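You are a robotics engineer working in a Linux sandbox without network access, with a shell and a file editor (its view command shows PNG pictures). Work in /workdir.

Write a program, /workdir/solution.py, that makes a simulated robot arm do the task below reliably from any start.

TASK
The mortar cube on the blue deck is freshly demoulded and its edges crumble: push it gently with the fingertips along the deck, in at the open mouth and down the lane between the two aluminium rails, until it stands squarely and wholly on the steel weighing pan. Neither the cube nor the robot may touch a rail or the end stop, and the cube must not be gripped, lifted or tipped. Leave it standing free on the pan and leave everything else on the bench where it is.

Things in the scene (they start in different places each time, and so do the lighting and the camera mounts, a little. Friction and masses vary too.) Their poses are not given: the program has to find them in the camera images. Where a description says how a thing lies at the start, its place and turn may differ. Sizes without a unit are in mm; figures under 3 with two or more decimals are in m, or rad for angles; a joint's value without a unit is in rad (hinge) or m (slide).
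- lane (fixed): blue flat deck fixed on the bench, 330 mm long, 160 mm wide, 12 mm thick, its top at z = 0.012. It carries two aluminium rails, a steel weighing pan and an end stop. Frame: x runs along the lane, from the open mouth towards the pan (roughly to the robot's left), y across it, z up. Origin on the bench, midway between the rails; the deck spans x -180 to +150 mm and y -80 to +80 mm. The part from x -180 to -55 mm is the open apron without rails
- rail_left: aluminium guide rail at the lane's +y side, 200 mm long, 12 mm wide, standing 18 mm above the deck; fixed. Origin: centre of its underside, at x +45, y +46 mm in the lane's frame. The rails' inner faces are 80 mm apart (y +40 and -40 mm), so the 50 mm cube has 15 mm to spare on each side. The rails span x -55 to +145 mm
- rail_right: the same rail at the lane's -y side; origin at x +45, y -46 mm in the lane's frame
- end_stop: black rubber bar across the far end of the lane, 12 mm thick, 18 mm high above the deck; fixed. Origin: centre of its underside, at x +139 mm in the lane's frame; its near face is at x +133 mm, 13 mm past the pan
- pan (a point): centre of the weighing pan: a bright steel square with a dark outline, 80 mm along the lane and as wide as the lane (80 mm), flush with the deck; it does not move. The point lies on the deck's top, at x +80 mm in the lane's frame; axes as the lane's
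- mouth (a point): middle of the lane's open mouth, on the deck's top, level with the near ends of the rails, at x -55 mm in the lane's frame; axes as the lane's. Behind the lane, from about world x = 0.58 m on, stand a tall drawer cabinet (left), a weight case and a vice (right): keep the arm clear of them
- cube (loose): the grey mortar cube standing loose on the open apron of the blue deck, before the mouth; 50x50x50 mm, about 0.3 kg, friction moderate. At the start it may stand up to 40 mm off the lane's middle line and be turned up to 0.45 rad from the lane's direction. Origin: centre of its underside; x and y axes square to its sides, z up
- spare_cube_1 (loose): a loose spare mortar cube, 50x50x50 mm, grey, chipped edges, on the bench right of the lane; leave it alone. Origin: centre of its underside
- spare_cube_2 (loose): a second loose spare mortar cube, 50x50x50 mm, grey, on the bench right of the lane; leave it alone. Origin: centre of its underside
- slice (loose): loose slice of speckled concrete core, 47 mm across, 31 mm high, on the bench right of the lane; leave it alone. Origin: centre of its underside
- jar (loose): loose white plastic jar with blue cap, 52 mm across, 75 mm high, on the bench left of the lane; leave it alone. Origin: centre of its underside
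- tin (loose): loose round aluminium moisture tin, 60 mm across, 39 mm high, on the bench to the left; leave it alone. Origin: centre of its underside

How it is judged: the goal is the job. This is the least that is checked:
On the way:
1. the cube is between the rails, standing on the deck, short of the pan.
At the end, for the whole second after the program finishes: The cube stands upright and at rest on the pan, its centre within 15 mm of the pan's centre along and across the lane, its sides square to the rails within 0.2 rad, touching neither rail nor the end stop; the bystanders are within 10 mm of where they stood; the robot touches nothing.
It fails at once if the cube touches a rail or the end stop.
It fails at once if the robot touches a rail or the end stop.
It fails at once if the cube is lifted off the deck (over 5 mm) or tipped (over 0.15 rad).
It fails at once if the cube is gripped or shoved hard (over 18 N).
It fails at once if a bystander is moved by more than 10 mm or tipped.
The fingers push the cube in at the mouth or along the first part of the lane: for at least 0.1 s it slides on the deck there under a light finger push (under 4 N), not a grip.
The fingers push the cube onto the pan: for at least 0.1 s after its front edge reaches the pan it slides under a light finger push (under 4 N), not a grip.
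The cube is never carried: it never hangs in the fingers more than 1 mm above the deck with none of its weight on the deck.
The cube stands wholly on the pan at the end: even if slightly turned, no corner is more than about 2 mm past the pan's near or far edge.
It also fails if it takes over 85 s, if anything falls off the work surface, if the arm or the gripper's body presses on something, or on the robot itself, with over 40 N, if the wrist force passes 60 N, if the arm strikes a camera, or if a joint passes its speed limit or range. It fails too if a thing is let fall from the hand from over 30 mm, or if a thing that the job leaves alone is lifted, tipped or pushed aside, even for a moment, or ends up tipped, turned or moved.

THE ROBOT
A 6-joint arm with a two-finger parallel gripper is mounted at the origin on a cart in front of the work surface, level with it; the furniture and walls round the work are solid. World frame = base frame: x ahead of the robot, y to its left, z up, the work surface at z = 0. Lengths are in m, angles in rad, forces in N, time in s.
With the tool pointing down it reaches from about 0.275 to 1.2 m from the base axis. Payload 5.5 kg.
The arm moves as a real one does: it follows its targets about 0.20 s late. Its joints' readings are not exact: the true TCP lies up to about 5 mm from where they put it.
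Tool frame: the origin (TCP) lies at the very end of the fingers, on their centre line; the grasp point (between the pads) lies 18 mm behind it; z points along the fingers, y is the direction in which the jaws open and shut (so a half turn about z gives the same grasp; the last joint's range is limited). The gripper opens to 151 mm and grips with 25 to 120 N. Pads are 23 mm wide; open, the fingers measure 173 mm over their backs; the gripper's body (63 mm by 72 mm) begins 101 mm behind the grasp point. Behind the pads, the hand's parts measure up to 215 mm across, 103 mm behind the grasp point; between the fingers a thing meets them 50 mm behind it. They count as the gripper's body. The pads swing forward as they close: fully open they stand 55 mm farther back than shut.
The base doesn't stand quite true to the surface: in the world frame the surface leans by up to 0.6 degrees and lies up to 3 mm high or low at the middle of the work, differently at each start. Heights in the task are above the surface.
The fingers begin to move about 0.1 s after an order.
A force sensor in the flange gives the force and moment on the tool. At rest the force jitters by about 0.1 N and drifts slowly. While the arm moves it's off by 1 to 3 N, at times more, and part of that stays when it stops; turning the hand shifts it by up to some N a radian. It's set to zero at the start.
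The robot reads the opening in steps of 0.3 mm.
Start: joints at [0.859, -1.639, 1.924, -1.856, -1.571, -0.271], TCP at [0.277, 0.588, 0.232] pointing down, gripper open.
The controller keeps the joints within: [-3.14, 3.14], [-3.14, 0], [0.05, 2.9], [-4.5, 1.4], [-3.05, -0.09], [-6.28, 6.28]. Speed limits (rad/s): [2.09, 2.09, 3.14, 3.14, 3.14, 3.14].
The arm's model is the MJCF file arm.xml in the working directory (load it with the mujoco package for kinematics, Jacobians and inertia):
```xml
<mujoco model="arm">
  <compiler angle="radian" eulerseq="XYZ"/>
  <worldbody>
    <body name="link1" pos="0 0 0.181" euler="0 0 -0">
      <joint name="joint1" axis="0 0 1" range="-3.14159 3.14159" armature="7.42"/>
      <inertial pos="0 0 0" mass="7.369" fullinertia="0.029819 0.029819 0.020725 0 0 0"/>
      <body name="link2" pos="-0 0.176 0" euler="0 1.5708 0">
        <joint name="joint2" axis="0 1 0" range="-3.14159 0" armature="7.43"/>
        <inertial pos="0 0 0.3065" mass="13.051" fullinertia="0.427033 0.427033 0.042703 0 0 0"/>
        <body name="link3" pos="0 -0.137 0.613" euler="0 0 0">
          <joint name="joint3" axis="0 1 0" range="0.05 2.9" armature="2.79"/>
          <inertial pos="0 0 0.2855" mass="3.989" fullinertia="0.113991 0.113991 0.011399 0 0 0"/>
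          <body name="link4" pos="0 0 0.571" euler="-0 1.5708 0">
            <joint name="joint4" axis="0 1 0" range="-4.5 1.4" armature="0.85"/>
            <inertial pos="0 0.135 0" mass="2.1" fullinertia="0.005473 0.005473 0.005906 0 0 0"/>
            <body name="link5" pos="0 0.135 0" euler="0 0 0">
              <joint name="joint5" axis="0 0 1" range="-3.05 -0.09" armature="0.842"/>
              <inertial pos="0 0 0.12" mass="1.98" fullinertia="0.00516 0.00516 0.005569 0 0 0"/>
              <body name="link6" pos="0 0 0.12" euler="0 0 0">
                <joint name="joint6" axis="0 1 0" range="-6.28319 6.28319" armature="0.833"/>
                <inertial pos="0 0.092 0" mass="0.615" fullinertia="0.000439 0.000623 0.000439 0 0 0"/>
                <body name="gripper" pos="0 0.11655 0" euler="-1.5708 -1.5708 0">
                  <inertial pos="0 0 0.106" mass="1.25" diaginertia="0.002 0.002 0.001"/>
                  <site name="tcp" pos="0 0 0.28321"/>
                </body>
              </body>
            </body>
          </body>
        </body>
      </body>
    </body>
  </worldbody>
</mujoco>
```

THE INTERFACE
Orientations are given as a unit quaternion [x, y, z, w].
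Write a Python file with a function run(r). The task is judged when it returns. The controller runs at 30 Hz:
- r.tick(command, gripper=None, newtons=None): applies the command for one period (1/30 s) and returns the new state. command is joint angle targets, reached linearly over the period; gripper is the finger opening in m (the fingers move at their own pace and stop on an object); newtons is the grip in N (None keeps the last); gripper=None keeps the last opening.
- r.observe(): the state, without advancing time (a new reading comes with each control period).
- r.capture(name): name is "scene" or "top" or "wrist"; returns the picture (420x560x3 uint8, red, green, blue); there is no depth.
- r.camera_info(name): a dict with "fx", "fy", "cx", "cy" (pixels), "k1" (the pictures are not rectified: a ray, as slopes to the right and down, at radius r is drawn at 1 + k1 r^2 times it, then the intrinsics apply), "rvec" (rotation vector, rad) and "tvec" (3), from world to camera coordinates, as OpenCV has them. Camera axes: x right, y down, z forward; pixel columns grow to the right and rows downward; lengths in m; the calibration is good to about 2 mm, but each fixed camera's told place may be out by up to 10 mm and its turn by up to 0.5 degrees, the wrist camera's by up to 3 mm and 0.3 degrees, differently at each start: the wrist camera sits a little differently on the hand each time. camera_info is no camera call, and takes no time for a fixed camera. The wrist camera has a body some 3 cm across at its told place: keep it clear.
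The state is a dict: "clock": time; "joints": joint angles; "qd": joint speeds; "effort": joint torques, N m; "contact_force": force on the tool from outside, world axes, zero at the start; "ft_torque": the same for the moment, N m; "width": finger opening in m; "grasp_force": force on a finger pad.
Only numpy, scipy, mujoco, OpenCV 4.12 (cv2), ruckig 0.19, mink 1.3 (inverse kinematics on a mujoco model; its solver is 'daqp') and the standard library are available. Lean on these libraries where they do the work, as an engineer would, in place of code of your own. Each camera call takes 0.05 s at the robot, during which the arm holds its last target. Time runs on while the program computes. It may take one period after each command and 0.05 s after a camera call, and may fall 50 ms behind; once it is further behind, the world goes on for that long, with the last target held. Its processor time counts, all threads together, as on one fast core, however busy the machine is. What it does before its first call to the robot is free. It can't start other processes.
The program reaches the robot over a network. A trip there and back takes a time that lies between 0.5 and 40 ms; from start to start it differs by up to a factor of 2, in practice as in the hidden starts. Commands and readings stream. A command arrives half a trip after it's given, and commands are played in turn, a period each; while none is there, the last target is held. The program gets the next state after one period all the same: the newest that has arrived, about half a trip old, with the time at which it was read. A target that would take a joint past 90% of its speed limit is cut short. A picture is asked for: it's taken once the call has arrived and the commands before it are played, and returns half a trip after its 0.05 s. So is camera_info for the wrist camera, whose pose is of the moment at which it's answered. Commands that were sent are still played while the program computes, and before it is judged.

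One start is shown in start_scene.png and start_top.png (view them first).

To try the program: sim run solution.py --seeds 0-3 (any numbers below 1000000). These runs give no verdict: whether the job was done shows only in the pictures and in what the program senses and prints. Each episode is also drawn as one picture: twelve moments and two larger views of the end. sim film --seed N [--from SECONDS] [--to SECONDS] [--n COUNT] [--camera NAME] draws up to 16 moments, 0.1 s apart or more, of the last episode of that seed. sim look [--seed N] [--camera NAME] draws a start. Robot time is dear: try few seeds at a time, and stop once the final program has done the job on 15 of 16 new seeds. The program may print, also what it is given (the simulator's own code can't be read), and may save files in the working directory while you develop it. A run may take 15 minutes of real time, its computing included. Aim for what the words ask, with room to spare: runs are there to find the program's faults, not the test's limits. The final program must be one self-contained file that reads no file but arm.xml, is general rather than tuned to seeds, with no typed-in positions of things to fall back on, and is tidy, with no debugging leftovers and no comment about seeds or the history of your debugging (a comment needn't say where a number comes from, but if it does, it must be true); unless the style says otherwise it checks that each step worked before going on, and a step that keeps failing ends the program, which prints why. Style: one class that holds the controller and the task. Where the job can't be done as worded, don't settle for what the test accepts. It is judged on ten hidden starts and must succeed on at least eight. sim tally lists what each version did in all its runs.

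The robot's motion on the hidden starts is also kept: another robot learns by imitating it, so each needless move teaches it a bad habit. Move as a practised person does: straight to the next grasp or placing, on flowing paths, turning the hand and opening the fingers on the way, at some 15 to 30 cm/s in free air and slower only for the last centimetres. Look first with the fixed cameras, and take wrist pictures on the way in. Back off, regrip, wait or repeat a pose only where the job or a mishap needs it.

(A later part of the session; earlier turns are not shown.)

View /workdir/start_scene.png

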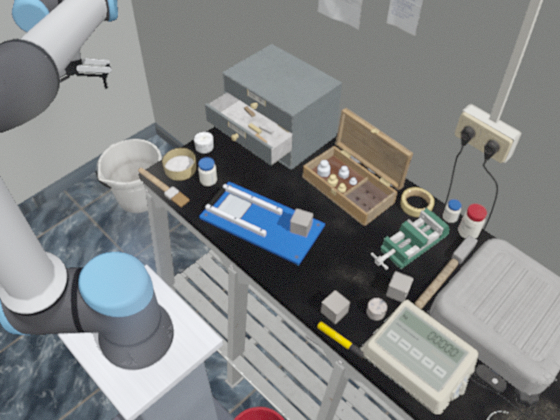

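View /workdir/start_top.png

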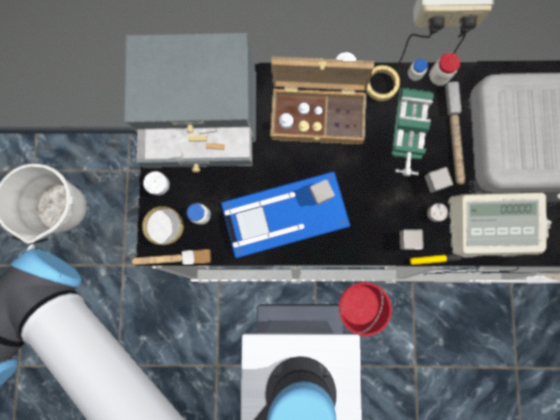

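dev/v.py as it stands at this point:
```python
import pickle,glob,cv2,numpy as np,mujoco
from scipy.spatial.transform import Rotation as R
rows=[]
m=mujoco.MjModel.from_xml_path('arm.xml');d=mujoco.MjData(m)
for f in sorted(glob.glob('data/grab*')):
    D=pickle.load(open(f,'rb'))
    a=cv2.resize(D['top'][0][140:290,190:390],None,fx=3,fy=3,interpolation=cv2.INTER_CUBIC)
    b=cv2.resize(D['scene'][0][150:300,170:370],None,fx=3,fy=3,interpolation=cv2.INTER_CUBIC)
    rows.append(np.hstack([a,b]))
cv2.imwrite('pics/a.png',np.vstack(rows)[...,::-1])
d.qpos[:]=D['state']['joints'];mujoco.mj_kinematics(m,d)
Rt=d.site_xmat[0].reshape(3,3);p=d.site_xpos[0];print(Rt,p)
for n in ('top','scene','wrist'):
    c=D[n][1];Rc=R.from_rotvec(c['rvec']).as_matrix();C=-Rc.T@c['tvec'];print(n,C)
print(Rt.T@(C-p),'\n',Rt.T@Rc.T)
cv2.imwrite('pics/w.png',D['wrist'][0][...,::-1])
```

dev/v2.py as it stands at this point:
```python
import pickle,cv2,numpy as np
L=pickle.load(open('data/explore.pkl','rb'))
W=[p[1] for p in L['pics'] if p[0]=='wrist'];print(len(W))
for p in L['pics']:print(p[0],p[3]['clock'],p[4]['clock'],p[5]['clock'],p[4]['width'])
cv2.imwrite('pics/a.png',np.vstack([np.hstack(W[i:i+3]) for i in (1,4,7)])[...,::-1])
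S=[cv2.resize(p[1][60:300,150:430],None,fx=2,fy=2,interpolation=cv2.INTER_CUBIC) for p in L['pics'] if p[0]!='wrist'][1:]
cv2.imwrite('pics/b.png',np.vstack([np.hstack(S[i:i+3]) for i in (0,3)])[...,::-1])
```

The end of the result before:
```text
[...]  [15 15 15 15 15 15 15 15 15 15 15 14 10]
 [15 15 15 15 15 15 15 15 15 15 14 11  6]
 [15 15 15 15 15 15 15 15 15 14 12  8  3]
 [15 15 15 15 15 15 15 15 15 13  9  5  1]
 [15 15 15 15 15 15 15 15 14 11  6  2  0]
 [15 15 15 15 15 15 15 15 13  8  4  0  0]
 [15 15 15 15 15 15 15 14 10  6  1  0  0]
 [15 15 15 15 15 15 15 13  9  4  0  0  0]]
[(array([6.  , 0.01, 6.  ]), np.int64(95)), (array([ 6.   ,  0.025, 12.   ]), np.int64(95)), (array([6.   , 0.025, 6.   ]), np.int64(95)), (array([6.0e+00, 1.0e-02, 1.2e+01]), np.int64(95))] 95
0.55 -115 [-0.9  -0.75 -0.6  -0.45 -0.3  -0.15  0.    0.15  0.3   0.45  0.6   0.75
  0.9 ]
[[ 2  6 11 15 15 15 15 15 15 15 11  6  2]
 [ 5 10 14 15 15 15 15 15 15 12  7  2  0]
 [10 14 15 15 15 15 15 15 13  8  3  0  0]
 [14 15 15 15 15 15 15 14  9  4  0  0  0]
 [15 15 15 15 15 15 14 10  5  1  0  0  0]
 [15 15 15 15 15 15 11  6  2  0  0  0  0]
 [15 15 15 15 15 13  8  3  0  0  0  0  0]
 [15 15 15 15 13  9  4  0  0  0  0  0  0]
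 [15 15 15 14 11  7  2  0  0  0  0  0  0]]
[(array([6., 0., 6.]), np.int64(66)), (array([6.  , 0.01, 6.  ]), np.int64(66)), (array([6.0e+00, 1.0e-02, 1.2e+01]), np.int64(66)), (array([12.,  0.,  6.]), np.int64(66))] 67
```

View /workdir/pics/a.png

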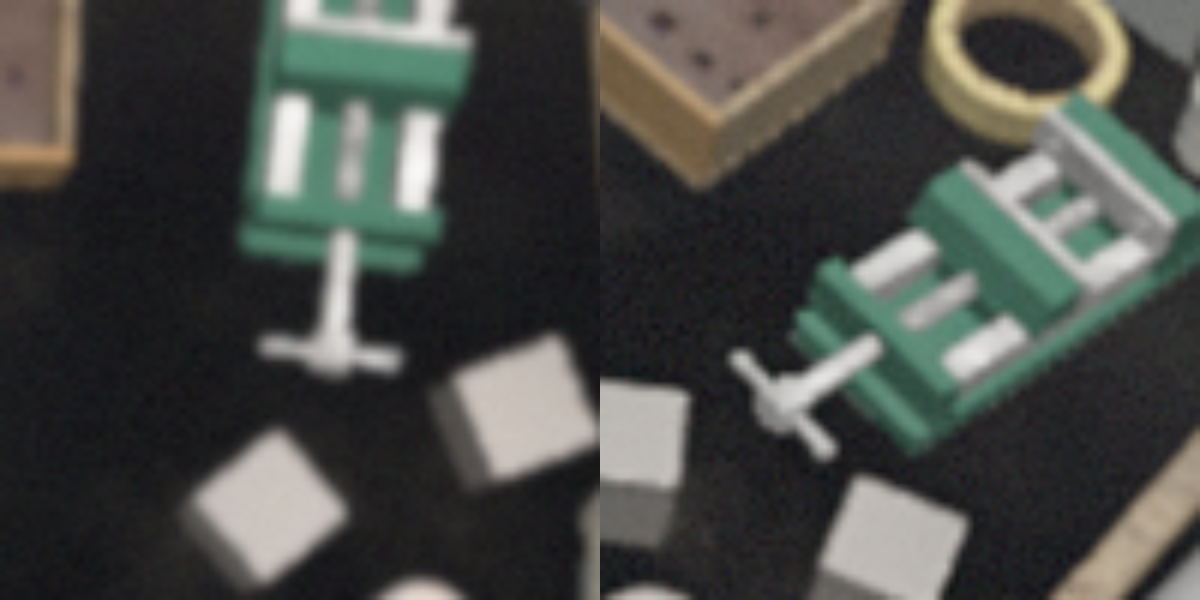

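```bash
cd /workdir; cat > solution.py <<'E'
"""Push the mortar cube along the deck, between the rails, onto the weighing pan.

The two fingertips stand a little apart and lie flat against one face of the cube.
While the push passes between them the cube follows the hand, so it can be steered.
The top camera finds the lane and the cube; the wrist camera corrects the approach
and the push. A cube that cannot be steered in with one push is first nudged into line.

A pose is (x, y, z, yaw). The hand points down; its x axis is the way it pushes,
which is also the side that carries the camera. Units are m, rad, s and N.
"""
import itertools

import cv2
import mink
import mujoco
import numpy as np
from scipy.optimize import least_squares
from scipy.spatial.transform import Rotation

# The scene: boxes as (low corner, high corner) in the lane's or the cube's frame.
DECK_TOP = 0.012
HALF = 0.025
MOUTH_X = -0.055
PAN_X = 0.080
DECK = np.array([[-0.180, -0.080, 0.0], [0.150, 0.080, DECK_TOP]])
PAN = np.array([[0.040, -0.040, DECK_TOP], [0.120, 0.040, DECK_TOP]])
RAILS = np.array([[[MOUTH_X, y, DECK_TOP], [0.145, y + 0.012, 0.030]] for y in (0.040, -0.052)])
CUBE = np.array([[-HALF, -HALF, 0.0], [HALF, HALF, 2 * HALF]])

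# The hand.
OPENING = 0.024
FINGERS = np.array([[-0.0115, -0.023, 0.0], [0.0115, 0.023, 0.036]])
HAND = np.array([[-0.040, -0.058, -0.003], [0.018, 0.058, 0.150]])  # what hides the wrist view
TIP_HEIGHT = 0.013                    # fingertips above the deck while pushing
SEAT = np.array([HALF + FINGERS[1, 0], 0.0, -TIP_HEIGHT, 0.0])  # the pushed cube, from the hand
STANDOFF = 0.012                      # gap to the cube while going down or up
ORBIT = 0.058                         # distance from the cube's centre while going round it
HOVER = 0.120                         # height of the fingertips while passing over things

# Pushing with sideways slope u and curvature k, the line of the push meets the face
# at LEVER * u + SPREAD * k from its middle; that has to stay between the fingers.
LEVER = 0.027
SPREAD = 0.001
MAX_OFFSET = 0.018
MAX_SLOPE = 0.45
STEP = 0.003
SETTLE_LENGTHS = np.array([0.030, 0.018, 0.011, 0.007])  # steering gains, gentlest first
AMPLE_ROOM, GOOD_ROOM, LEAST_ROOM = 0.013, 0.010, 0.004  # clearances to rails and clutter
MAP_LOW, MAP_SHAPE, MAP_CELL = np.array([-0.300, -0.200]), (480, 400), 0.001

# Motion.
PERIOD = 1 / 30
SHUTTER = 0.05                        # a picture is this old when the call returns
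TURN_RADIUS = 0.06                    # one radian of yaw counts as this much path
FREE_SPEED, NEAR_SPEED, TOUCH_SPEED = 0.30, 0.13, 0.025
STEER_SPEED, LANE_SPEED = 0.05, 0.07
ACCELERATION = 0.5
FORCE_LIMIT = 9.0
MAX_STROKES = 5


def place(frame, points):
    """Points given in a frame, expressed in the frame's parent."""
    flat = frame[..., 0] + 1j * frame[..., 1]
    flat = flat + np.exp(1j * frame[..., 3]) * (points[..., 0] + 1j * points[..., 1])
    return np.stack([flat.real, flat.imag, frame[..., 2] + points[..., 2]], axis=-1)


def compose(frame, pose):
    """A pose given in a frame, expressed in the frame's parent."""
    return np.concatenate([place(frame, pose), frame[..., 3:] + pose[..., 3:]], axis=-1)


def invert(pose):
    """The pose of the parent, seen from the frame."""
    return compose(pose * [0, 0, 0, -1], pose * [-1, -1, -1, 0])


def grid(*axes):
    """Every combination of the given values, one per row."""
    return np.stack(np.meshgrid(*axes, indexing="ij"), axis=-1).reshape(-1, len(axes))


def rim(box, count, grow=0.0):
    """Points round the top face of a box, `count` along each side."""
    (x0, y0), (x1, y1), z = box[0, :2] - grow, box[1, :2] + grow, box[1, 2]
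    corners = np.array([[x0, y0, z], [x1, y0, z], [x1, y1, z], [x0, y1, z]])
    return np.linspace(corners, np.roll(corners, -1, 0), count, endpoint=False).reshape(-1, 3)


def smoothstep(t):
    t = np.clip(t, 0, 1)
    return t * t * (3 - 2 * t)


class CubePusher:
    """Holds the arm's controller, the camera measurements and the pushing task."""

    def __init__(self, robot):
        self.robot = robot
        self.arm = mink.Configuration(mujoco.MjModel.from_xml_path("arm.xml"))
        self.tcp_task = mink.FrameTask("tcp", "site", position_cost=1.0, orientation_cost=1.0)
        self.state = robot.observe()
        self.joints = np.array(self.state["joints"])
        self.resting_force = np.array(self.state["contact_force"])
        tool = self.tool_matrix(self.joints)
        self.camera_from_tool = self.extrinsics(robot.camera_info("wrist")) @ tool
        self.lenses = {name: robot.camera_info(name) for name in ("top", "wrist")}
        self.command = self.hand_pose(tool)
        self.speed = 0.0
        self.path = self.path_length = self.path_speed = None
        self.progress = 0.0
        self.image = self.lens = self.view = self.hidden = None  # the latest picture
        self.hand = None   # where the hand was for that picture, in the world
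        self.lane = None   # in the world
        self.cube = None   # in the lane's frame, its x axis pointing away from the pushed face
        self.room = None   # map of the distance to rails and clutter, in the lane's frame

    # ------------------------------------------------------------------ the task

    def run(self):
        self.survey()
        for _ in range(MAX_STROKES):
            nudge = self.choose_stroke()
            self.approach(nudge)
            if nudge is not None:
                self.finish_nudge()
            elif self.push_to_pan():
                self.withdraw()
                if self.cube_is_home():
                    return
        raise RuntimeError(f"the cube is not on the pan after {MAX_STROKES} pushes")

    def survey(self):
        """Find the lane, the cube and the clutter round them with the top camera."""
        for _ in range(3):
            self.take_picture("top")
            if self.find_lane() and self.find_cube():
                self.map_room()
                return
        raise RuntimeError("the top camera does not show the lane with the cube on its apron")

    def approach(self, nudge):
        """Bring the fingertips to the cube's face and flow on into the stroke."""
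        for _ in range(3):
            planned = compose(self.lane, self.cube)
            route = self.route_to_face()
            stroke = self.steer_home(self.cube)[0] if nudge is None else compose(self.cube, nudge)
            push = compose(compose(self.lane, stroke[1:]), invert(SEAT))
            contact = self.distances(route)[-1]
            ahead = contact - self.distances(np.vstack([route, push]))
            speed = np.interp(ahead, [-0.010, -0.003, 0.004, 0.030, 0.070, 0.150],
                              [STEER_SPEED, TOUCH_SPEED, TOUCH_SPEED, NEAR_SPEED, NEAR_SPEED, FREE_SPEED])
            self.set_path(np.vstack([route, push]), speed)

            if contact > 0.3:
                self.advance(contact - 0.27)
                self.take_picture("wrist")
                self.align_lane()
                if self.fit_lane():
                    self.bend_path(compose(self.lane, self.cube) - planned, 0.15)
                    planned = compose(self.lane, self.cube)
            last_look = 0.075 if self.is_high() else 0.045
            self.advance(contact - last_look)
            self.measure(self.cube)
            shift = compose(self.lane, self.cube) - planned
            if np.linalg.norm(shift[:2]) < 0.008 and abs(shift[3]) < 0.15:
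                self.bend_path(shift, min(contact, last_look) / 2)
                self.advance(contact)
                return
            self.halt()
        raise RuntimeError("the pictures keep disagreeing about where the cube is")

    def finish_nudge(self):
        """Carry the short stroke through and see where it has left the cube."""
        self.advance(np.inf)
        self.track_cube(SEAT)

    def push_to_pan(self):
        """Steer the cube down the lane. False if the fingers have to be set anew."""
        seat, interval = SEAT, 0.030
        while self.progress + interval < self.path_length[-1] - (PAN_X - PAN[0, 0] + HALF):
            self.advance(self.progress + interval)
            seat = self.track_cube(seat)
            stroke, room = self.steer_home(self.cube)
            if room < LEAST_ROOM or abs(seat[1]) > 0.010 or abs(seat[3]) > 0.25:
                self.halt()
                self.track_cube(seat)
                return False
            squaring = smoothstep(self.distances(stroke) / 0.03)[:, None] * [0, 0, 0, seat[3]]
            path = compose(compose(self.lane, stroke), invert(seat - squaring))
            path[:, 2] = self.command[2]
            astray = np.abs(stroke[:, 1]) + 2 * HALF * np.abs(stroke[:, 3])
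            self.set_path(path, np.interp(astray, [0.002, 0.008], [LANE_SPEED, STEER_SPEED]))
            interval = 0.035 if astray[0] > 0.005 else 0.065
        self.advance(np.inf)
        self.cube = compose(invert(self.lane), compose(self.command, seat))
        self.cube[2] = DECK_TOP
        return True

    def withdraw(self):
        """Draw the fingertips back from the cube and up out of the lane."""
        back = compose(self.command, np.array([-STANDOFF, 0, 0, 0]))
        up = compose(self.command, np.array([-2 * STANDOFF, 0, 0.075, 0]))
        path = self.rounded([self.command, back, up], [0.008])
        self.set_path(path, np.interp(self.distances(path), [0.015, 0.04], [LANE_SPEED, FREE_SPEED]))
        self.advance(np.inf)

    def cube_is_home(self):
        """Check in a wrist picture that the cube stands squarely and wholly on the pan."""
        self.measure(self.cube)
        x, y, _, yaw = self.cube
        print(f"cube {1000 * (x - PAN_X):+.1f} mm along and {1000 * y:+.1f} mm across "
              f"from the pan's centre, turned {yaw:+.3f} rad")
        if abs(x - PAN_X) < 0.010 and abs(y) < 0.010 and abs(yaw) < 0.12:
            return True
        if x > PAN_X - 0.005:
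            raise RuntimeError("the cube is askew on the pan, with no lane left to set it right")
        return False

    # ------------------------------------------------------------------ planning the pushes

    def choose_stroke(self):
        """Pick the face to push. Returns a nudge in the cube's frame, or None to push home."""
        faces = np.tile(self.cube, (4, 1))
        faces[:, 3] = (faces[:, 3] + np.arange(4) * np.pi / 2 + np.pi) % (2 * np.pi) - np.pi
        faces = faces[np.argsort(np.abs(faces[:, 3]))]
        direct = np.minimum(self.room_to_start(faces[:2]), self.rate_push(faces[:2]))
        best = np.argmax(np.minimum(direct, AMPLE_ROOM))
        self.cube, nudge, room = faces[best], None, direct[best]
        if room < GOOD_ROOM and self.cube[0] < MOUTH_X - HALF:
            face, stroke, nudged_room = self.best_nudge(faces[:3])
            if nudged_room > room + 0.002:
                self.cube, nudge, room = face, stroke, nudged_room
        if room < LEAST_ROOM:
            raise RuntimeError("no push keeps clear of the rails and the things round the deck")
        return nudge

    def best_nudge(self, faces):
        """The mildest short arc after which a push on another face has ample room."""
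        face, slope, offset = grid(range(len(faces)), np.linspace(-0.8, 0.8, 5) * MAX_SLOPE,
                                   np.linspace(-0.8, 0.8, 5) * MAX_OFFSET).T
        starts = faces[face.astype(int)]
        arcs = [np.zeros_like(starts)]
        for _ in range(15):
            arcs.append(self.slide(arcs[-1], slope, offset))
        poses = compose(starts, np.array(arcs))
        on_apron = (poses[..., 0] > DECK[0, 0] + 0.035) & (np.abs(poses[..., 1]) < 0.050)
        room = np.minimum(self.room_to_push(poses) * on_apron, self.room_to_start(starts))
        room = np.minimum.accumulate(room)

        ends = np.arange(3, len(arcs), 2)
        stops, room = poses[ends], room[ends]
        turn = -np.round(stops[..., 3:] / (np.pi / 2)) * [0, 0, 0, np.pi / 2]
        for part in np.linspace(0, 1, 5):
            room = np.minimum(room, self.room_to_start(stops + part * turn, ORBIT))
        room[turn[..., 3] == 0] = 0
        viable = room > LEAST_ROOM
        after = (stops + turn)[viable]
        room[viable] = np.minimum(room[viable], self.rate_push(after))
        effort = ends[:, None] * STEP + 0.02 * np.abs(slope) + 0.5 * np.abs(offset)
        effort = effort + 1.5 * np.abs(stops[..., 1]) + 0.06 * np.abs((stops + turn)[..., 3])
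        end, arc = np.unravel_index(np.argmax(np.minimum(room, AMPLE_ROOM) - 0.03 * effort), room.shape)
        return starts[arc], np.array(arcs)[:ends[end] + 1, arc], room[end, arc]

    def steer_home(self, cube):
        """The cube's path to the pan's centre, as gentle as the room allows, and that room."""
        starts = np.tile(cube, (len(SETTLE_LENGTHS), 1))
        paths = self.steer(starts, SETTLE_LENGTHS, PAN_X)
        rooms = self.room_to_push(paths).min(axis=0)
        best = np.argmax(rooms >= min(AMPLE_ROOM, rooms.max() - 0.0005))
        path = paths[:, best]
        path = path[:max(np.argmax(path[:, 0] >= PAN_X), 1) + 1]
        path[-1, 0] = PAN_X
        return path, rooms[best]

    def rate_push(self, cubes):
        """The least room that the keenest steering leaves on the way in at the mouth."""
        paths = self.steer(cubes, SETTLE_LENGTHS[-1], MOUTH_X + HALF)
        return self.room_to_push(paths).min(axis=0)

    def steer(self, cubes, settle, until_x):
        """Roll the steering law forward from each start.

        A point SPREAD / LEVER ahead of the cube's centre answers to the push's offset alone,
        so the offset leads that point to the middle line and the slope squares the cube up.
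        """
        poses = [cubes]
        for _ in range(120):
            x, y, _, yaw = poses[-1].T
            if len(poses) > 1 and np.all(x >= until_x):
                break
            lead = y + SPREAD / LEVER * np.sin(yaw)
            offset = np.clip(-LEVER * (lead / settle + yaw), -MAX_OFFSET, MAX_OFFSET)
            curvature = (np.clip(-10 * lead, -0.5, 0.5) - yaw) / settle
            slope = np.clip((offset - SPREAD * curvature) / LEVER, -MAX_SLOPE, MAX_SLOPE)
            poses.append(self.slide(poses[-1], slope, offset))
        return np.array(poses)

    @staticmethod
    def slide(cubes, slope, offset):
        """Where one step of pushing takes the cubes."""
        turn = STEP * (offset - LEVER * slope) / SPREAD
        move = STEP * (1 + 1j * slope) * np.exp(1j * (cubes[:, 3] + turn / 2))
        return cubes + np.column_stack([move.real, move.imag, np.zeros_like(turn), turn])

    def room_to_push(self, cubes):
        """Clearance of the cube and the fingers behind it."""
        return self.room_at(cubes, np.vstack([rim(CUBE, 5), rim(FINGERS, 3) - SEAT[:3]]))

    def room_to_start(self, cubes, distance=SEAT[0] + STANDOFF):
        """Clearance of the fingers standing off behind the cube."""
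        return self.room_at(cubes, rim(FINGERS, 5) - [distance, 0, 0])

    def room_at(self, poses, points):
        cells = np.rint((place(poses[..., None, :], points)[..., :2] - MAP_LOW) / MAP_CELL)
        cells = np.clip(cells.astype(int), 0, np.subtract(MAP_SHAPE, 1))
        return self.room[cells[..., 0], cells[..., 1]].min(axis=-1)

    def route_to_face(self):
        """The hand's way to the pushed face: down from above, or round the cube if it is low."""
        cube = compose(self.lane, self.cube)
        contact = compose(cube, invert(SEAT))
        if self.is_high():
            behind = compose(contact, np.array([-STANDOFF, 0, 0, 0]))
            above = behind.copy()
            above[2] = min(HOVER, self.command[2])
            return self.rounded([self.command, above, behind, contact], [0.045, 0.012])
        turns = np.linspace(self.command[3] - cube[3], 0, 9)[:, None] * [0, 0, 0, 1]
        radius = ORBIT if abs(turns[0, 3]) > 0.4 else SEAT[0] + STANDOFF
        arc = compose(cube + turns, np.array([-radius, 0, TIP_HEIGHT, 0]))
        return self.rounded([self.command, *arc, contact], [0.010] * len(arc))

    def is_high(self):
        return self.command[2] > self.lane[2] + DECK_TOP + 2 * HALF

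    # ------------------------------------------------------------------ moving the arm

    @staticmethod
    def distances(path):
        steps = np.linalg.norm(np.diff(path, axis=0) * [1, 1, 1, TURN_RADIUS], axis=1)
        return np.concatenate([[0], np.cumsum(steps + 1e-9)])

    def rounded(self, corners, radii):
        """A finely sampled path along the waypoints with its corners rounded off."""
        t = np.linspace(0, 1, 15)[:, None]
        points = [corners[0]]
        for before, corner, after, radius in zip(corners, corners[1:], corners[2:], radii):
            enter, leave = (corner + (end - corner) * min(0.5, radius / self.distances([corner, end])[1])
                            for end in (before, after))
            points.extend((1 - t) ** 2 * enter + 2 * t * (1 - t) * corner + t ** 2 * leave)
        points = np.array(points + [corners[-1]])
        along = self.distances(points)
        return self.sample(points, along, np.linspace(0, along[-1], int(along[-1] / 0.002) + 3))

    @staticmethod
    def sample(path, along, at):
        return np.stack([np.interp(at, along, column) for column in path.T], axis=-1)

    def set_path(self, path, speed):
        """Take up a new path, with its speed lowered for the bends and the stop at its end."""
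        along = self.distances(path)
        heading = np.diff(path[:, :3], axis=0) / np.diff(along)[:, None]
        bend = np.linalg.norm(np.diff(heading, axis=0), axis=1) / np.diff(along)[1:]
        squared = speed ** 2
        squared[1:-1] = np.minimum(squared[1:-1], ACCELERATION / (bend + 1e-6))
        squared[-1] = 0
        braking = 2 * ACCELERATION * along
        squared = np.minimum.accumulate((squared + braking)[::-1])[::-1] - braking
        self.path, self.path_length, self.progress = path, along, 0.0
        self.path_speed = np.sqrt(np.maximum(squared, 0))

    def bend_path(self, shift, length):
        """Ease the rest of the path over to a corrected goal."""
        self.path = self.path + smoothstep((self.path_length - self.progress) / length)[:, None] * shift

    def advance(self, goal):
        """Follow the path until the given distance along it."""
        end = self.path_length[-1]
        while self.progress < min(goal, end):
            allowed = np.interp(self.progress + self.speed * PERIOD / 2, self.path_length, self.path_speed)
            self.speed = min(self.speed + ACCELERATION * PERIOD, max(allowed, 0.01))
            self.progress = min(self.progress + self.speed * PERIOD, end)
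            self.send(self.sample(self.path, self.path_length, self.progress))
        if self.progress >= end:
            self.speed = 0.0

    def halt(self):
        """Hold the last target until the arm has caught up with it."""
        self.speed = 0.0
        for _ in range(10):
            self.send(self.command)

    def send(self, pose):
        """Command the hand's pose for one period and watch for a collision."""
        rotation = mink.SO3.from_rpy_radians(np.pi, 0.0, pose[3])
        self.tcp_task.set_target(mink.SE3.from_rotation_and_translation(rotation, pose[:3]))
        self.arm.update(self.joints)
        for _ in range(2):
            step = mink.solve_ik(self.arm, [self.tcp_task], PERIOD, "daqp", damping=1e-8)
            self.arm.integrate_inplace(step, PERIOD)
        self.joints, self.command = self.arm.q.copy(), pose
        self.state = self.robot.tick(self.joints, gripper=OPENING)
        force = self.state["contact_force"] - self.resting_force
        self.resting_force += 0.03 * force
        if np.linalg.norm(force) > FORCE_LIMIT:
            self.robot.tick(self.state["joints"])
            raise RuntimeError(f"the hand met {np.linalg.norm(force):.0f} N of resistance")

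    def tool_matrix(self, joints):
        self.arm.update(joints)
        return self.arm.get_transform_frame_to_world("tcp", "site").as_matrix()

    @staticmethod
    def hand_pose(tool):
        """The pose of a tool matrix, its yaw within half a turn of the robot's left."""
        return np.append(tool[:3, 3], np.pi / 2 + np.arctan2(-tool[0, 0], tool[1, 0]))

    # ------------------------------------------------------------------ pictures

    @staticmethod
    def extrinsics(info):
        matrix = np.eye(4)
        matrix[:3, :3] = Rotation.from_rotvec(info["rvec"]).as_matrix()
        matrix[:3, 3] = info["tvec"]
        return matrix

    def take_picture(self, name):
        before = self.robot.observe()
        self.image = self.robot.capture(name).astype(np.float32)
        self.lens = self.lenses[name]
        self.hidden = np.zeros(self.image.shape[:2], np.uint8)
        if name == "top":
            self.view = self.extrinsics(self.lens)
            return
        after = self.robot.observe()
        back = SHUTTER / max(after["clock"] - before["clock"], SHUTTER)
        tool = self.tool_matrix(after["joints"] + back * (before["joints"] - after["joints"]))
        self.view = self.camera_from_tool @ np.linalg.inv(tool)
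        self.hand = self.hand_pose(tool)
        self.hidden = self.cover(self.hand, HAND)

    def project(self, points):
        """Pixels of world points in the latest picture."""
        seen = points @ self.view[:3, :3].T + self.view[:3, 3]
        slopes = seen[..., :2] / seen[..., 2:]
        radial = 1 + self.lens["k1"] * np.minimum((slopes ** 2).sum(axis=-1, keepdims=True), 2.0)
        return slopes * radial * [self.lens["fx"], self.lens["fy"]] + [self.lens["cx"], self.lens["cy"]]

    @staticmethod
    def read(image, pixels, outside=0):
        return cv2.remap(image, pixels.astype(np.float32), None, cv2.INTER_LINEAR, borderValue=outside)

    @staticmethod
    def blueness(colours):
        return (colours[..., 2] - colours[..., 0]) / (colours[..., 2] + 40)

    def cover(self, frame, box):
        """Mask of the pixels that a box covers, with a small margin."""
        mask = np.zeros(self.image.shape[:2], np.uint8)
        hull = cv2.convexHull(np.rint(self.project(place(frame, grid(*box.T)))).astype(np.int32))
        return cv2.dilate(cv2.fillConvexPoly(mask, hull, 1), np.ones((5, 5), np.uint8))

    def best_match(self, evidence, frames, inside, outside):
        """Index of the frame that puts the most evidence inside an outline and the least outside."""
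        scores = [self.read(evidence, self.project(place(frames[:, None], points))).sum(axis=1)
                  for points in (inside, outside)]
        return np.argmax(scores[0] - scores[1])

    def find_lane(self):
        """Find the blue patch of the deck's size in the top picture and fit the lane to it."""
        lens, camera = self.lens, np.linalg.inv(self.view)
        matrix = np.array([[lens["fx"], 0, lens["cx"]], [0, lens["fy"], lens["cy"]], [0, 0, 1]])
        blue = (self.blueness(self.image) > 0.4).astype(np.uint8)
        contours, _ = cv2.findContours(blue, cv2.RETR_EXTERNAL, cv2.CHAIN_APPROX_NONE)
        for contour in sorted(contours, key=len, reverse=True)[:6]:
            slopes = cv2.undistortPoints(contour.astype(float), matrix, np.array([lens["k1"], 0, 0, 0]))
            rays = np.insert(slopes[:, 0], 2, 1, axis=1) @ camera[:3, :3].T
            points = camera[:3, 3] + rays * (DECK_TOP - camera[2, 3]) / rays[:, 2:]
            centre, size, angle = cv2.minAreaRect(points[:, :2].astype(np.float32))
            if np.allclose(sorted(size, reverse=True), (DECK[1] - DECK[0])[:2], atol=0.025):
                yaw = np.radians(angle + 90 * (size[1] > size[0])) % np.pi
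                self.lane = compose(np.array([*centre, 0, yaw]), np.array([-DECK[:, 0].mean(), 0, 0, 0]))
                return self.fit_lane(reaches=(4, 2))
        return False

    def find_cube(self):
        """Search the apron in the top picture for the cube's pale square."""
        cubes = grid(np.arange(-0.165, -0.080, 0.004), np.arange(-0.056, 0.057, 0.004),
                     [DECK_TOP], np.arange(-6, 6) * np.pi / 24)
        best = self.best_match(self.image[..., 0].copy(), compose(self.lane, cubes),
                               rim(CUBE, 4, -0.004), rim(CUBE, 4, 0.004))
        return self.fit_cube(cubes[best], reaches=(4, 3, 2))

    def map_room(self):
        """Map the distance to the rails and to whatever shows on the dark bench beside the deck."""
        cells = grid(*(low + MAP_CELL * np.arange(n) for low, n in zip(MAP_LOW, MAP_SHAPE)), [0.045])
        pixels = self.project(place(self.lane, cells)).reshape(*MAP_SHAPE, 2)
        known = self.cover(self.lane, DECK) | self.cover(compose(self.lane, self.cube), CUBE)
        brightness = self.read((self.image.max(axis=2) * (known == 0)).astype(np.uint8), pixels)
        _, free = cv2.threshold(brightness, 0, 1, cv2.THRESH_BINARY_INV | cv2.THRESH_OTSU)
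        for low, high in np.rint((RAILS[..., :2] - MAP_LOW) / MAP_CELL).astype(int):
            free[low[0]:high[0] + 1, low[1]:high[1] + 1] = 0
        self.room = cv2.distanceTransform(free, cv2.DIST_L2, cv2.DIST_MASK_PRECISE) * MAP_CELL

    def align_lane(self):
        """Shift the lane to where the wrist picture shows it, near enough for the edge fit."""
        shifts = np.arange(-0.036, 0.037, 0.004)
        lanes = self.lane + grid(shifts, shifts, [0], [0])
        blue = [rim(DECK, 30, -0.005), rim(PAN, 8, 0.005)] + [rim(rail, 10, 0.006) for rail in RAILS]
        other = [rim(DECK, 30, 0.005), rim(PAN, 8, -0.005)] + [rim(rail, 10, -0.006) for rail in RAILS]
        evidence = np.where(self.blueness(self.image) > 0.35, 1, -1) * (self.hidden == 0)
        best = self.best_match(evidence.astype(np.float32), lanes, np.vstack(blue), np.vstack(other))
        self.lane = lanes[best]

    def measure(self, cube=None, seat=None):
        """Fit the lane and the cube in a wrist picture, from a guess in the lane or in the hand."""
        lane = self.lane
        for attempt in range(3):
            self.take_picture("wrist")
            if attempt:
                self.align_lane()
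            if seat is not None:
                cube = compose(invert(self.lane), compose(self.hand, seat))
                cube[2] = DECK_TOP
            if self.fit_lane(cube) and self.fit_cube(cube, reaches=(12 + 6 * attempt, 6, 3)):
                return
            self.lane = lane
            self.halt()
        raise RuntimeError("the wrist camera has lost sight of the lane or the cube")

    def track_cube(self, seat):
        """See how the cube sits at the fingers, and carry it on to the hand's commanded pose."""
        self.measure(seat=seat)
        seat = compose(invert(self.hand), compose(self.lane, self.cube))
        self.cube = compose(invert(self.lane), compose(self.command, seat))
        self.cube[2] = DECK_TOP
        return seat

    def fit_lane(self, cube=None, reaches=(10, 4)):
        """Refine the lane's pose on the edges of the blue; False if too few of them agree."""
        hidden = self.hidden
        if cube is not None:
            hidden = hidden | self.cover(compose(self.lane, cube), CUBE)
        lane = self.lane
        for reach in reaches:
            found = [self.find_edges(lane, box, 0.004, reach, hidden, blue_inside=box is DECK)
                     for box in (DECK, PAN, *RAILS)]
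            points, pixels, normals, axes = map(np.concatenate, zip(*found))
            lane, agrees = self.fit_edges(lane, np.eye(4), points, pixels, normals)
        if np.sum(agrees & (axes == 0)) < 30 or np.sum(agrees & (axes == 1)) < 5:
            return False
        self.lane = lane
        return True

    def fit_cube(self, cube, reaches):
        """Refine the cube's pose on its silhouette; False if too little of it agrees."""
        on_steel = cube[0] + HALF > PAN[0, 0] + 0.010
        frame = compose(self.lane, cube)
        for reach in (5, 3) if on_steel else reaches:
            points, pixels, normals, axes = self.find_edges(frame, CUBE, 0.002, reach, self.hidden,
                                                            any_colour=on_steel)
            frame, agrees = self.fit_edges(frame, np.eye(4)[[0, 1, 3]], points, pixels, normals)
        if min(np.sum(agrees & (axes == axis)) for axis in (0, 1)) < 9:
            return False
        self.cube = compose(invert(self.lane), frame)
        return True

    def silhouette(self, frame, box, spacing):
        """Points along the edges that bound a box in the picture, and the axis each runs along."""
        eye = place(invert(frame), np.linalg.inv(self.view)[:3, 3])
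        facing = np.array([eye < box[0], eye > box[1]])
        points, axes = [], []
        for axis, i, j in itertools.product(range(3), (0, 1), (0, 1)):
            a, b = (axis + 1) % 3, (axis + 2) % 3
            if facing[i, a] != facing[j, b]:
                along = np.arange(box[0, axis] + 0.004, box[1, axis] - 0.003, spacing)
                points.append(np.roll(grid(along, [box[i, a]], [box[j, b]]), axis, axis=1))
                axes.append(np.full(len(along), axis))
        return np.vstack(points), np.concatenate(axes)

    def find_edges(self, frame, box, spacing, reach, hidden, blue_inside=False, any_colour=False):
        """Search `reach` pixels either side of a box's silhouette for where the blue begins.

        Returns the model points, the pixels found, the edge normals and the edges' axes.
        """
        points, axes = self.silhouette(frame, box, spacing)
        along = np.eye(3)[axes]
        pixels, further, middle = (self.project(place(frame, p)) for p in (
            points, points + 0.001 * along, np.where(along, points, box.mean(axis=0))))
        normals = (further - pixels)[:, ::-1] * [1, -1]
        inward = np.sign(np.sum(normals * (middle - pixels), axis=1, keepdims=True))
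        normals *= (inward if blue_inside else -inward) / np.linalg.norm(normals, axis=1, keepdims=True)

        offsets = np.arange(-reach - 3, reach + 3.1, 0.5)
        lines = pixels[:, None] + offsets[:, None] * normals[:, None]
        colours = self.read(self.image, lines)
        change = colours[:, 8:-4] - colours[:, 4:-8]
        if any_colour:
            strength = 3 * np.abs(change).max(axis=2)
        else:
            blue = self.blueness(colours)
            strength = (change[..., 2] - change[..., 0]) * (blue[:, 12:] > 0.35) * (blue[:, :-12] < 0.3)
        blocked = self.read(hidden, lines, outside=1) > 0
        strength[blocked[:, 12:] | blocked[:, :-12]] = 0

        peak = strength.max(axis=1)
        near_peak = np.abs(np.arange(strength.shape[1]) - strength.argmax(axis=1)[:, None]) < 5
        weights = np.maximum(strength - 0.6 * peak[:, None], 0) * near_peak
        pixels = pixels + normals * (weights @ offsets[6:-6] / (weights.sum(axis=1) + 1e-9))[:, None]
        keep = peak > 25
        return points[keep], pixels[keep], normals[keep], axes[keep]

    def fit_edges(self, frame, freedom, points, pixels, normals):
        """Move a frame along the rows of `freedom` until its points lie on the found edges."""
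        freedom = freedom * [0.01, 0.01, 0.01, 0.1]

        def misfit(move):
            seen = self.project(place(frame + move @ freedom, points))
            return np.concatenate([np.sum((seen - pixels) * normals, axis=1), move])

        fit = least_squares(misfit, np.zeros(len(freedom)), loss="cauchy", f_scale=0.8,
                            ftol=1e-4, max_nfev=15)
        return frame + fit.x @ freedom, np.abs(fit.fun[:len(points)]) < 1.5


def run(r):
    try:
        CubePusher(r).run()
    except RuntimeError as error:
        print("stopped:", error)
E
cat > dev/offline.py <<'E'
import sys,pickle,glob,cv2,numpy as np,time
sys.path.insert(0,'.')
import solution as S
np.set_printoptions(precision=3,suppress=True)
D=pickle.load(open(sorted(glob.glob('data/grab*'))[0],'rb'))
class Fake:
    def observe(s):return D['state']
    def camera_info(s,n):return D[n][1]
    def capture(s,n):return s.img
out=[]
for seed in range(4,36):
    r=Fake();r.img=cv2.imread(f'data/look/{seed}.png')[...,::-1].copy()
    c=S.CubePusher(r);t=time.process_time();c.survey();t1=time.process_time();c0=c.cube.copy();n=c.choose_stroke();t2=time.process_time()
    st=c.steer_home(c.cube) if n is None else (S.compose(c.cube,n),0);t3=time.process_time()
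    print(seed,c.lane,c.cube,'room %.4f start %.4f'%(st[1],c.room_to_start(c.cube)),None if n is None else st[0][-1],'%.2f %.2f %.3f'%(t1-t,t2-t1,t3-t2))
    v=cv2.resize(r.img,None,fx=3,fy=3,interpolation=cv2.INTER_CUBIC)
    def poly(p,b,col):cv2.polylines(v,[(c.project(S.place(S.compose(c.lane,p),S.rim(b,1)))*3+1).round().astype(np.int32)],True,col)
    poly(c.cube,S.CUBE,(255,0,0))
    for p in st[0][::5][:8]:poly(S.compose(p,S.invert(S.SEAT)),S.FINGERS*[1,1,0],(255,255,0))
    P=np.argwhere(c.room[::3,::3]==0)*3*.001+S.MAP_LOW
    for u in c.project(S.place(c.lane,np.insert(P,2,.045,1))):cv2.circle(v,tuple((u*3+1).astype(int)),0,(0,255,0))
    u=(c.project(S.place(c.lane,np.array([-.13,0,0])))*3).astype(int);out.append(cv2.putText(v[u[1]-140:u[1]+140,u[0]-130:u[0]+150].copy(),str(seed),(5,20),0,.7,(255,255,0),2))
out+=[out[0]*0]*4
cv2.imwrite('pics/a.png',np.vstack([np.hstack(out[k:k+6]) for k in range(0,36,6)])[...,::-1])
E
OMP_NUM_THREADS=1 python dev/offline.py
```

View /workdir/pics/a.png

```text
4 [0.469 0.09  0.028 1.497] [-0.133  0.021  0.012 -0.752] room 0.0140 start 0.0712 None 0.11 0.00 0.004
5 [ 0.56  -0.03  -0.007  1.567] [-0.107  0.001  0.012 -0.871] room 0.0000 start 0.0590 [-0.095 -0.009  0.012 -1.232] 0.10 0.04 0.000
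6 [ 0.488  0.004 -0.     1.568] [-0.132  0.017  0.012 -1.003] room 0.0130 start 0.0784 None 0.10 0.00 0.004
7 [0.513 0.063 0.037 1.544] [-0.132 -0.04   0.012  0.178] room 0.0136 start 0.1000 None 0.09 0.00 0.004
8 [0.46  0.001 0.012 1.778] [-0.129 -0.033  0.012  1.483] room 0.0140 start 0.0582 None 0.09 0.00 0.004
9 [ 0.479 -0.001  0.006  1.737] [-0.127 -0.018  0.012 -0.017] room 0.0130 start 0.1021 None 0.10 0.00 0.004
10 [ 0.488  0.034 -0.004  1.523] [-0.111 -0.004  0.012 -0.073] room 0.0130 start 0.0937 None 0.08 0.00 0.002
11 [ 0.517 -0.088  0.024  1.441] [-0.118  0.017  0.012 -1.088] room 0.0000 start 0.0599 [-0.106 -0.002  0.012 -1.594] 0.07 0.03 0.000
12 [ 0.535 -0.065 -0.006  1.481] [-0.12  -0.032  0.012  0.273] room 0.0139 start 0.0112 None 0.07 0.00 0.003
13 [0.52  0.037 0.025 1.561] [-0.129  0.014  0.012 -0.01 ] room 0.0140 start 0.1100 None 0.07 0.00 0.003
14 [0.448 0.05  0.032 1.806] [-0.118  0.03   0.012 -0.244] room 0.0132 start 0.0934 None 0.08 0.00 0.003
15 [ 0.459 -0.048  0.028  1.464] [-0.119 -0.039  0.012  0.198] room 0.0108 start 0.0819 None 0.09 0.00 0.004
16 [ 0.465 -0.115  0.004  1.581] [-0.13  -0.025  0.012  1.258] room 0.0136 start 0.0372 None 0.08 0.00 0.003
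17 [0.527 0.022 0.03  1.604] [-0.127 -0.002  0.012 -0.24 ] room 0.0130 start 0.1026 None 0.07 0.00 0.003
18 [0.442 0.043 0.001 1.479] [-0.136 -0.033  0.012  0.21 ] room 0.0130 start 0.1123 None 0.07 0.00 0.003
19 [ 0.472  0.032 -0.003  1.481] [-0.124  0.033  0.012 -1.263] room 0.0130 start 0.0377 None 0.07 0.00 0.003
20 [0.523 0.063 0.014 1.665] [-0.135 -0.032  0.012  0.043] room 0.0140 start 0.0652 None 0.07 0.00 0.003
21 [ 0.475  0.001 -0.004  1.449] [-0.127  0.017  0.012 -0.659] room 0.0140 start 0.0806 None 0.07 0.00 0.003
22 [ 0.499 -0.047 -0.001  1.685] [-0.136 -0.02   0.012 -0.334] room 0.0132 start 0.0269 None 0.07 0.00 0.003
23 [0.482 0.082 0.008 1.455] [-0.13   0.023  0.012 -1.151] room 0.0130 start 0.0488 None 0.08 0.00 0.003
24 [0.482 0.038 0.025 1.641] [-0.123 -0.017  0.012  0.006] room 0.0130 start 0.1050 None 0.08 0.00 0.003
25 [0.479 0.035 0.001 1.564] [-0.113 -0.003  0.012  0.779] room 0.0000 start 0.0680 [-0.1    0.006  0.012  1.14 ] 0.08 0.03 0.000
26 [0.524 0.076 0.002 1.726] [-0.129 -0.025  0.012  1.143] room 0.0130 start 0.0320 None 0.08 0.00 0.003
27 [ 0.474  0.065 -0.002  1.547] [-0.12   0.023  0.012  0.134] room 0.0103 start 0.0912 None 0.09 0.00 0.004
28 [ 0.466 -0.027  0.026  1.474] [-0.126  0.016  0.012 -1.067] room 0.0130 start 0.0408 None 0.10 0.00 0.004
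29 [ 0.476 -0.016  0.011  1.543] [-0.129 -0.027  0.012  0.027] room 0.0140 start 0.0533 None 0.10 0.00 0.004
30 [0.475 0.004 0.002 1.658] [-0.117  0.003  0.012  0.123] room 0.0130 start 0.0440 None 0.10 0.00 0.004
31 [0.503 0.002 0.006 1.623] [-0.138 -0.04   0.012 -0.092] room 0.0132 start 0.0300 None 0.10 0.00 0.004
32 [0.504 0.029 0.01  1.569] [-0.115  0.023  0.012 -0.874] room 0.0140 start 0.0675 None 0.08 0.00 0.003
33 [0.469 0.046 0.012 1.547] [-0.126  0.023  0.012 -0.916] room 0.0140 start 0.0763 None 0.08 0.00 0.003
34 [ 0.511 -0.039  0.016  1.727] [-0.128  0.012  0.012  0.46 ] room 0.0117 start 0.0617 None 0.08 0.00 0.003
35 [ 0.466 -0.088  0.012  1.811] [-0.127 -0.031  0.012  0.624] room 0.0140 start 0.0141 None 0.08 0.00 0.003
```

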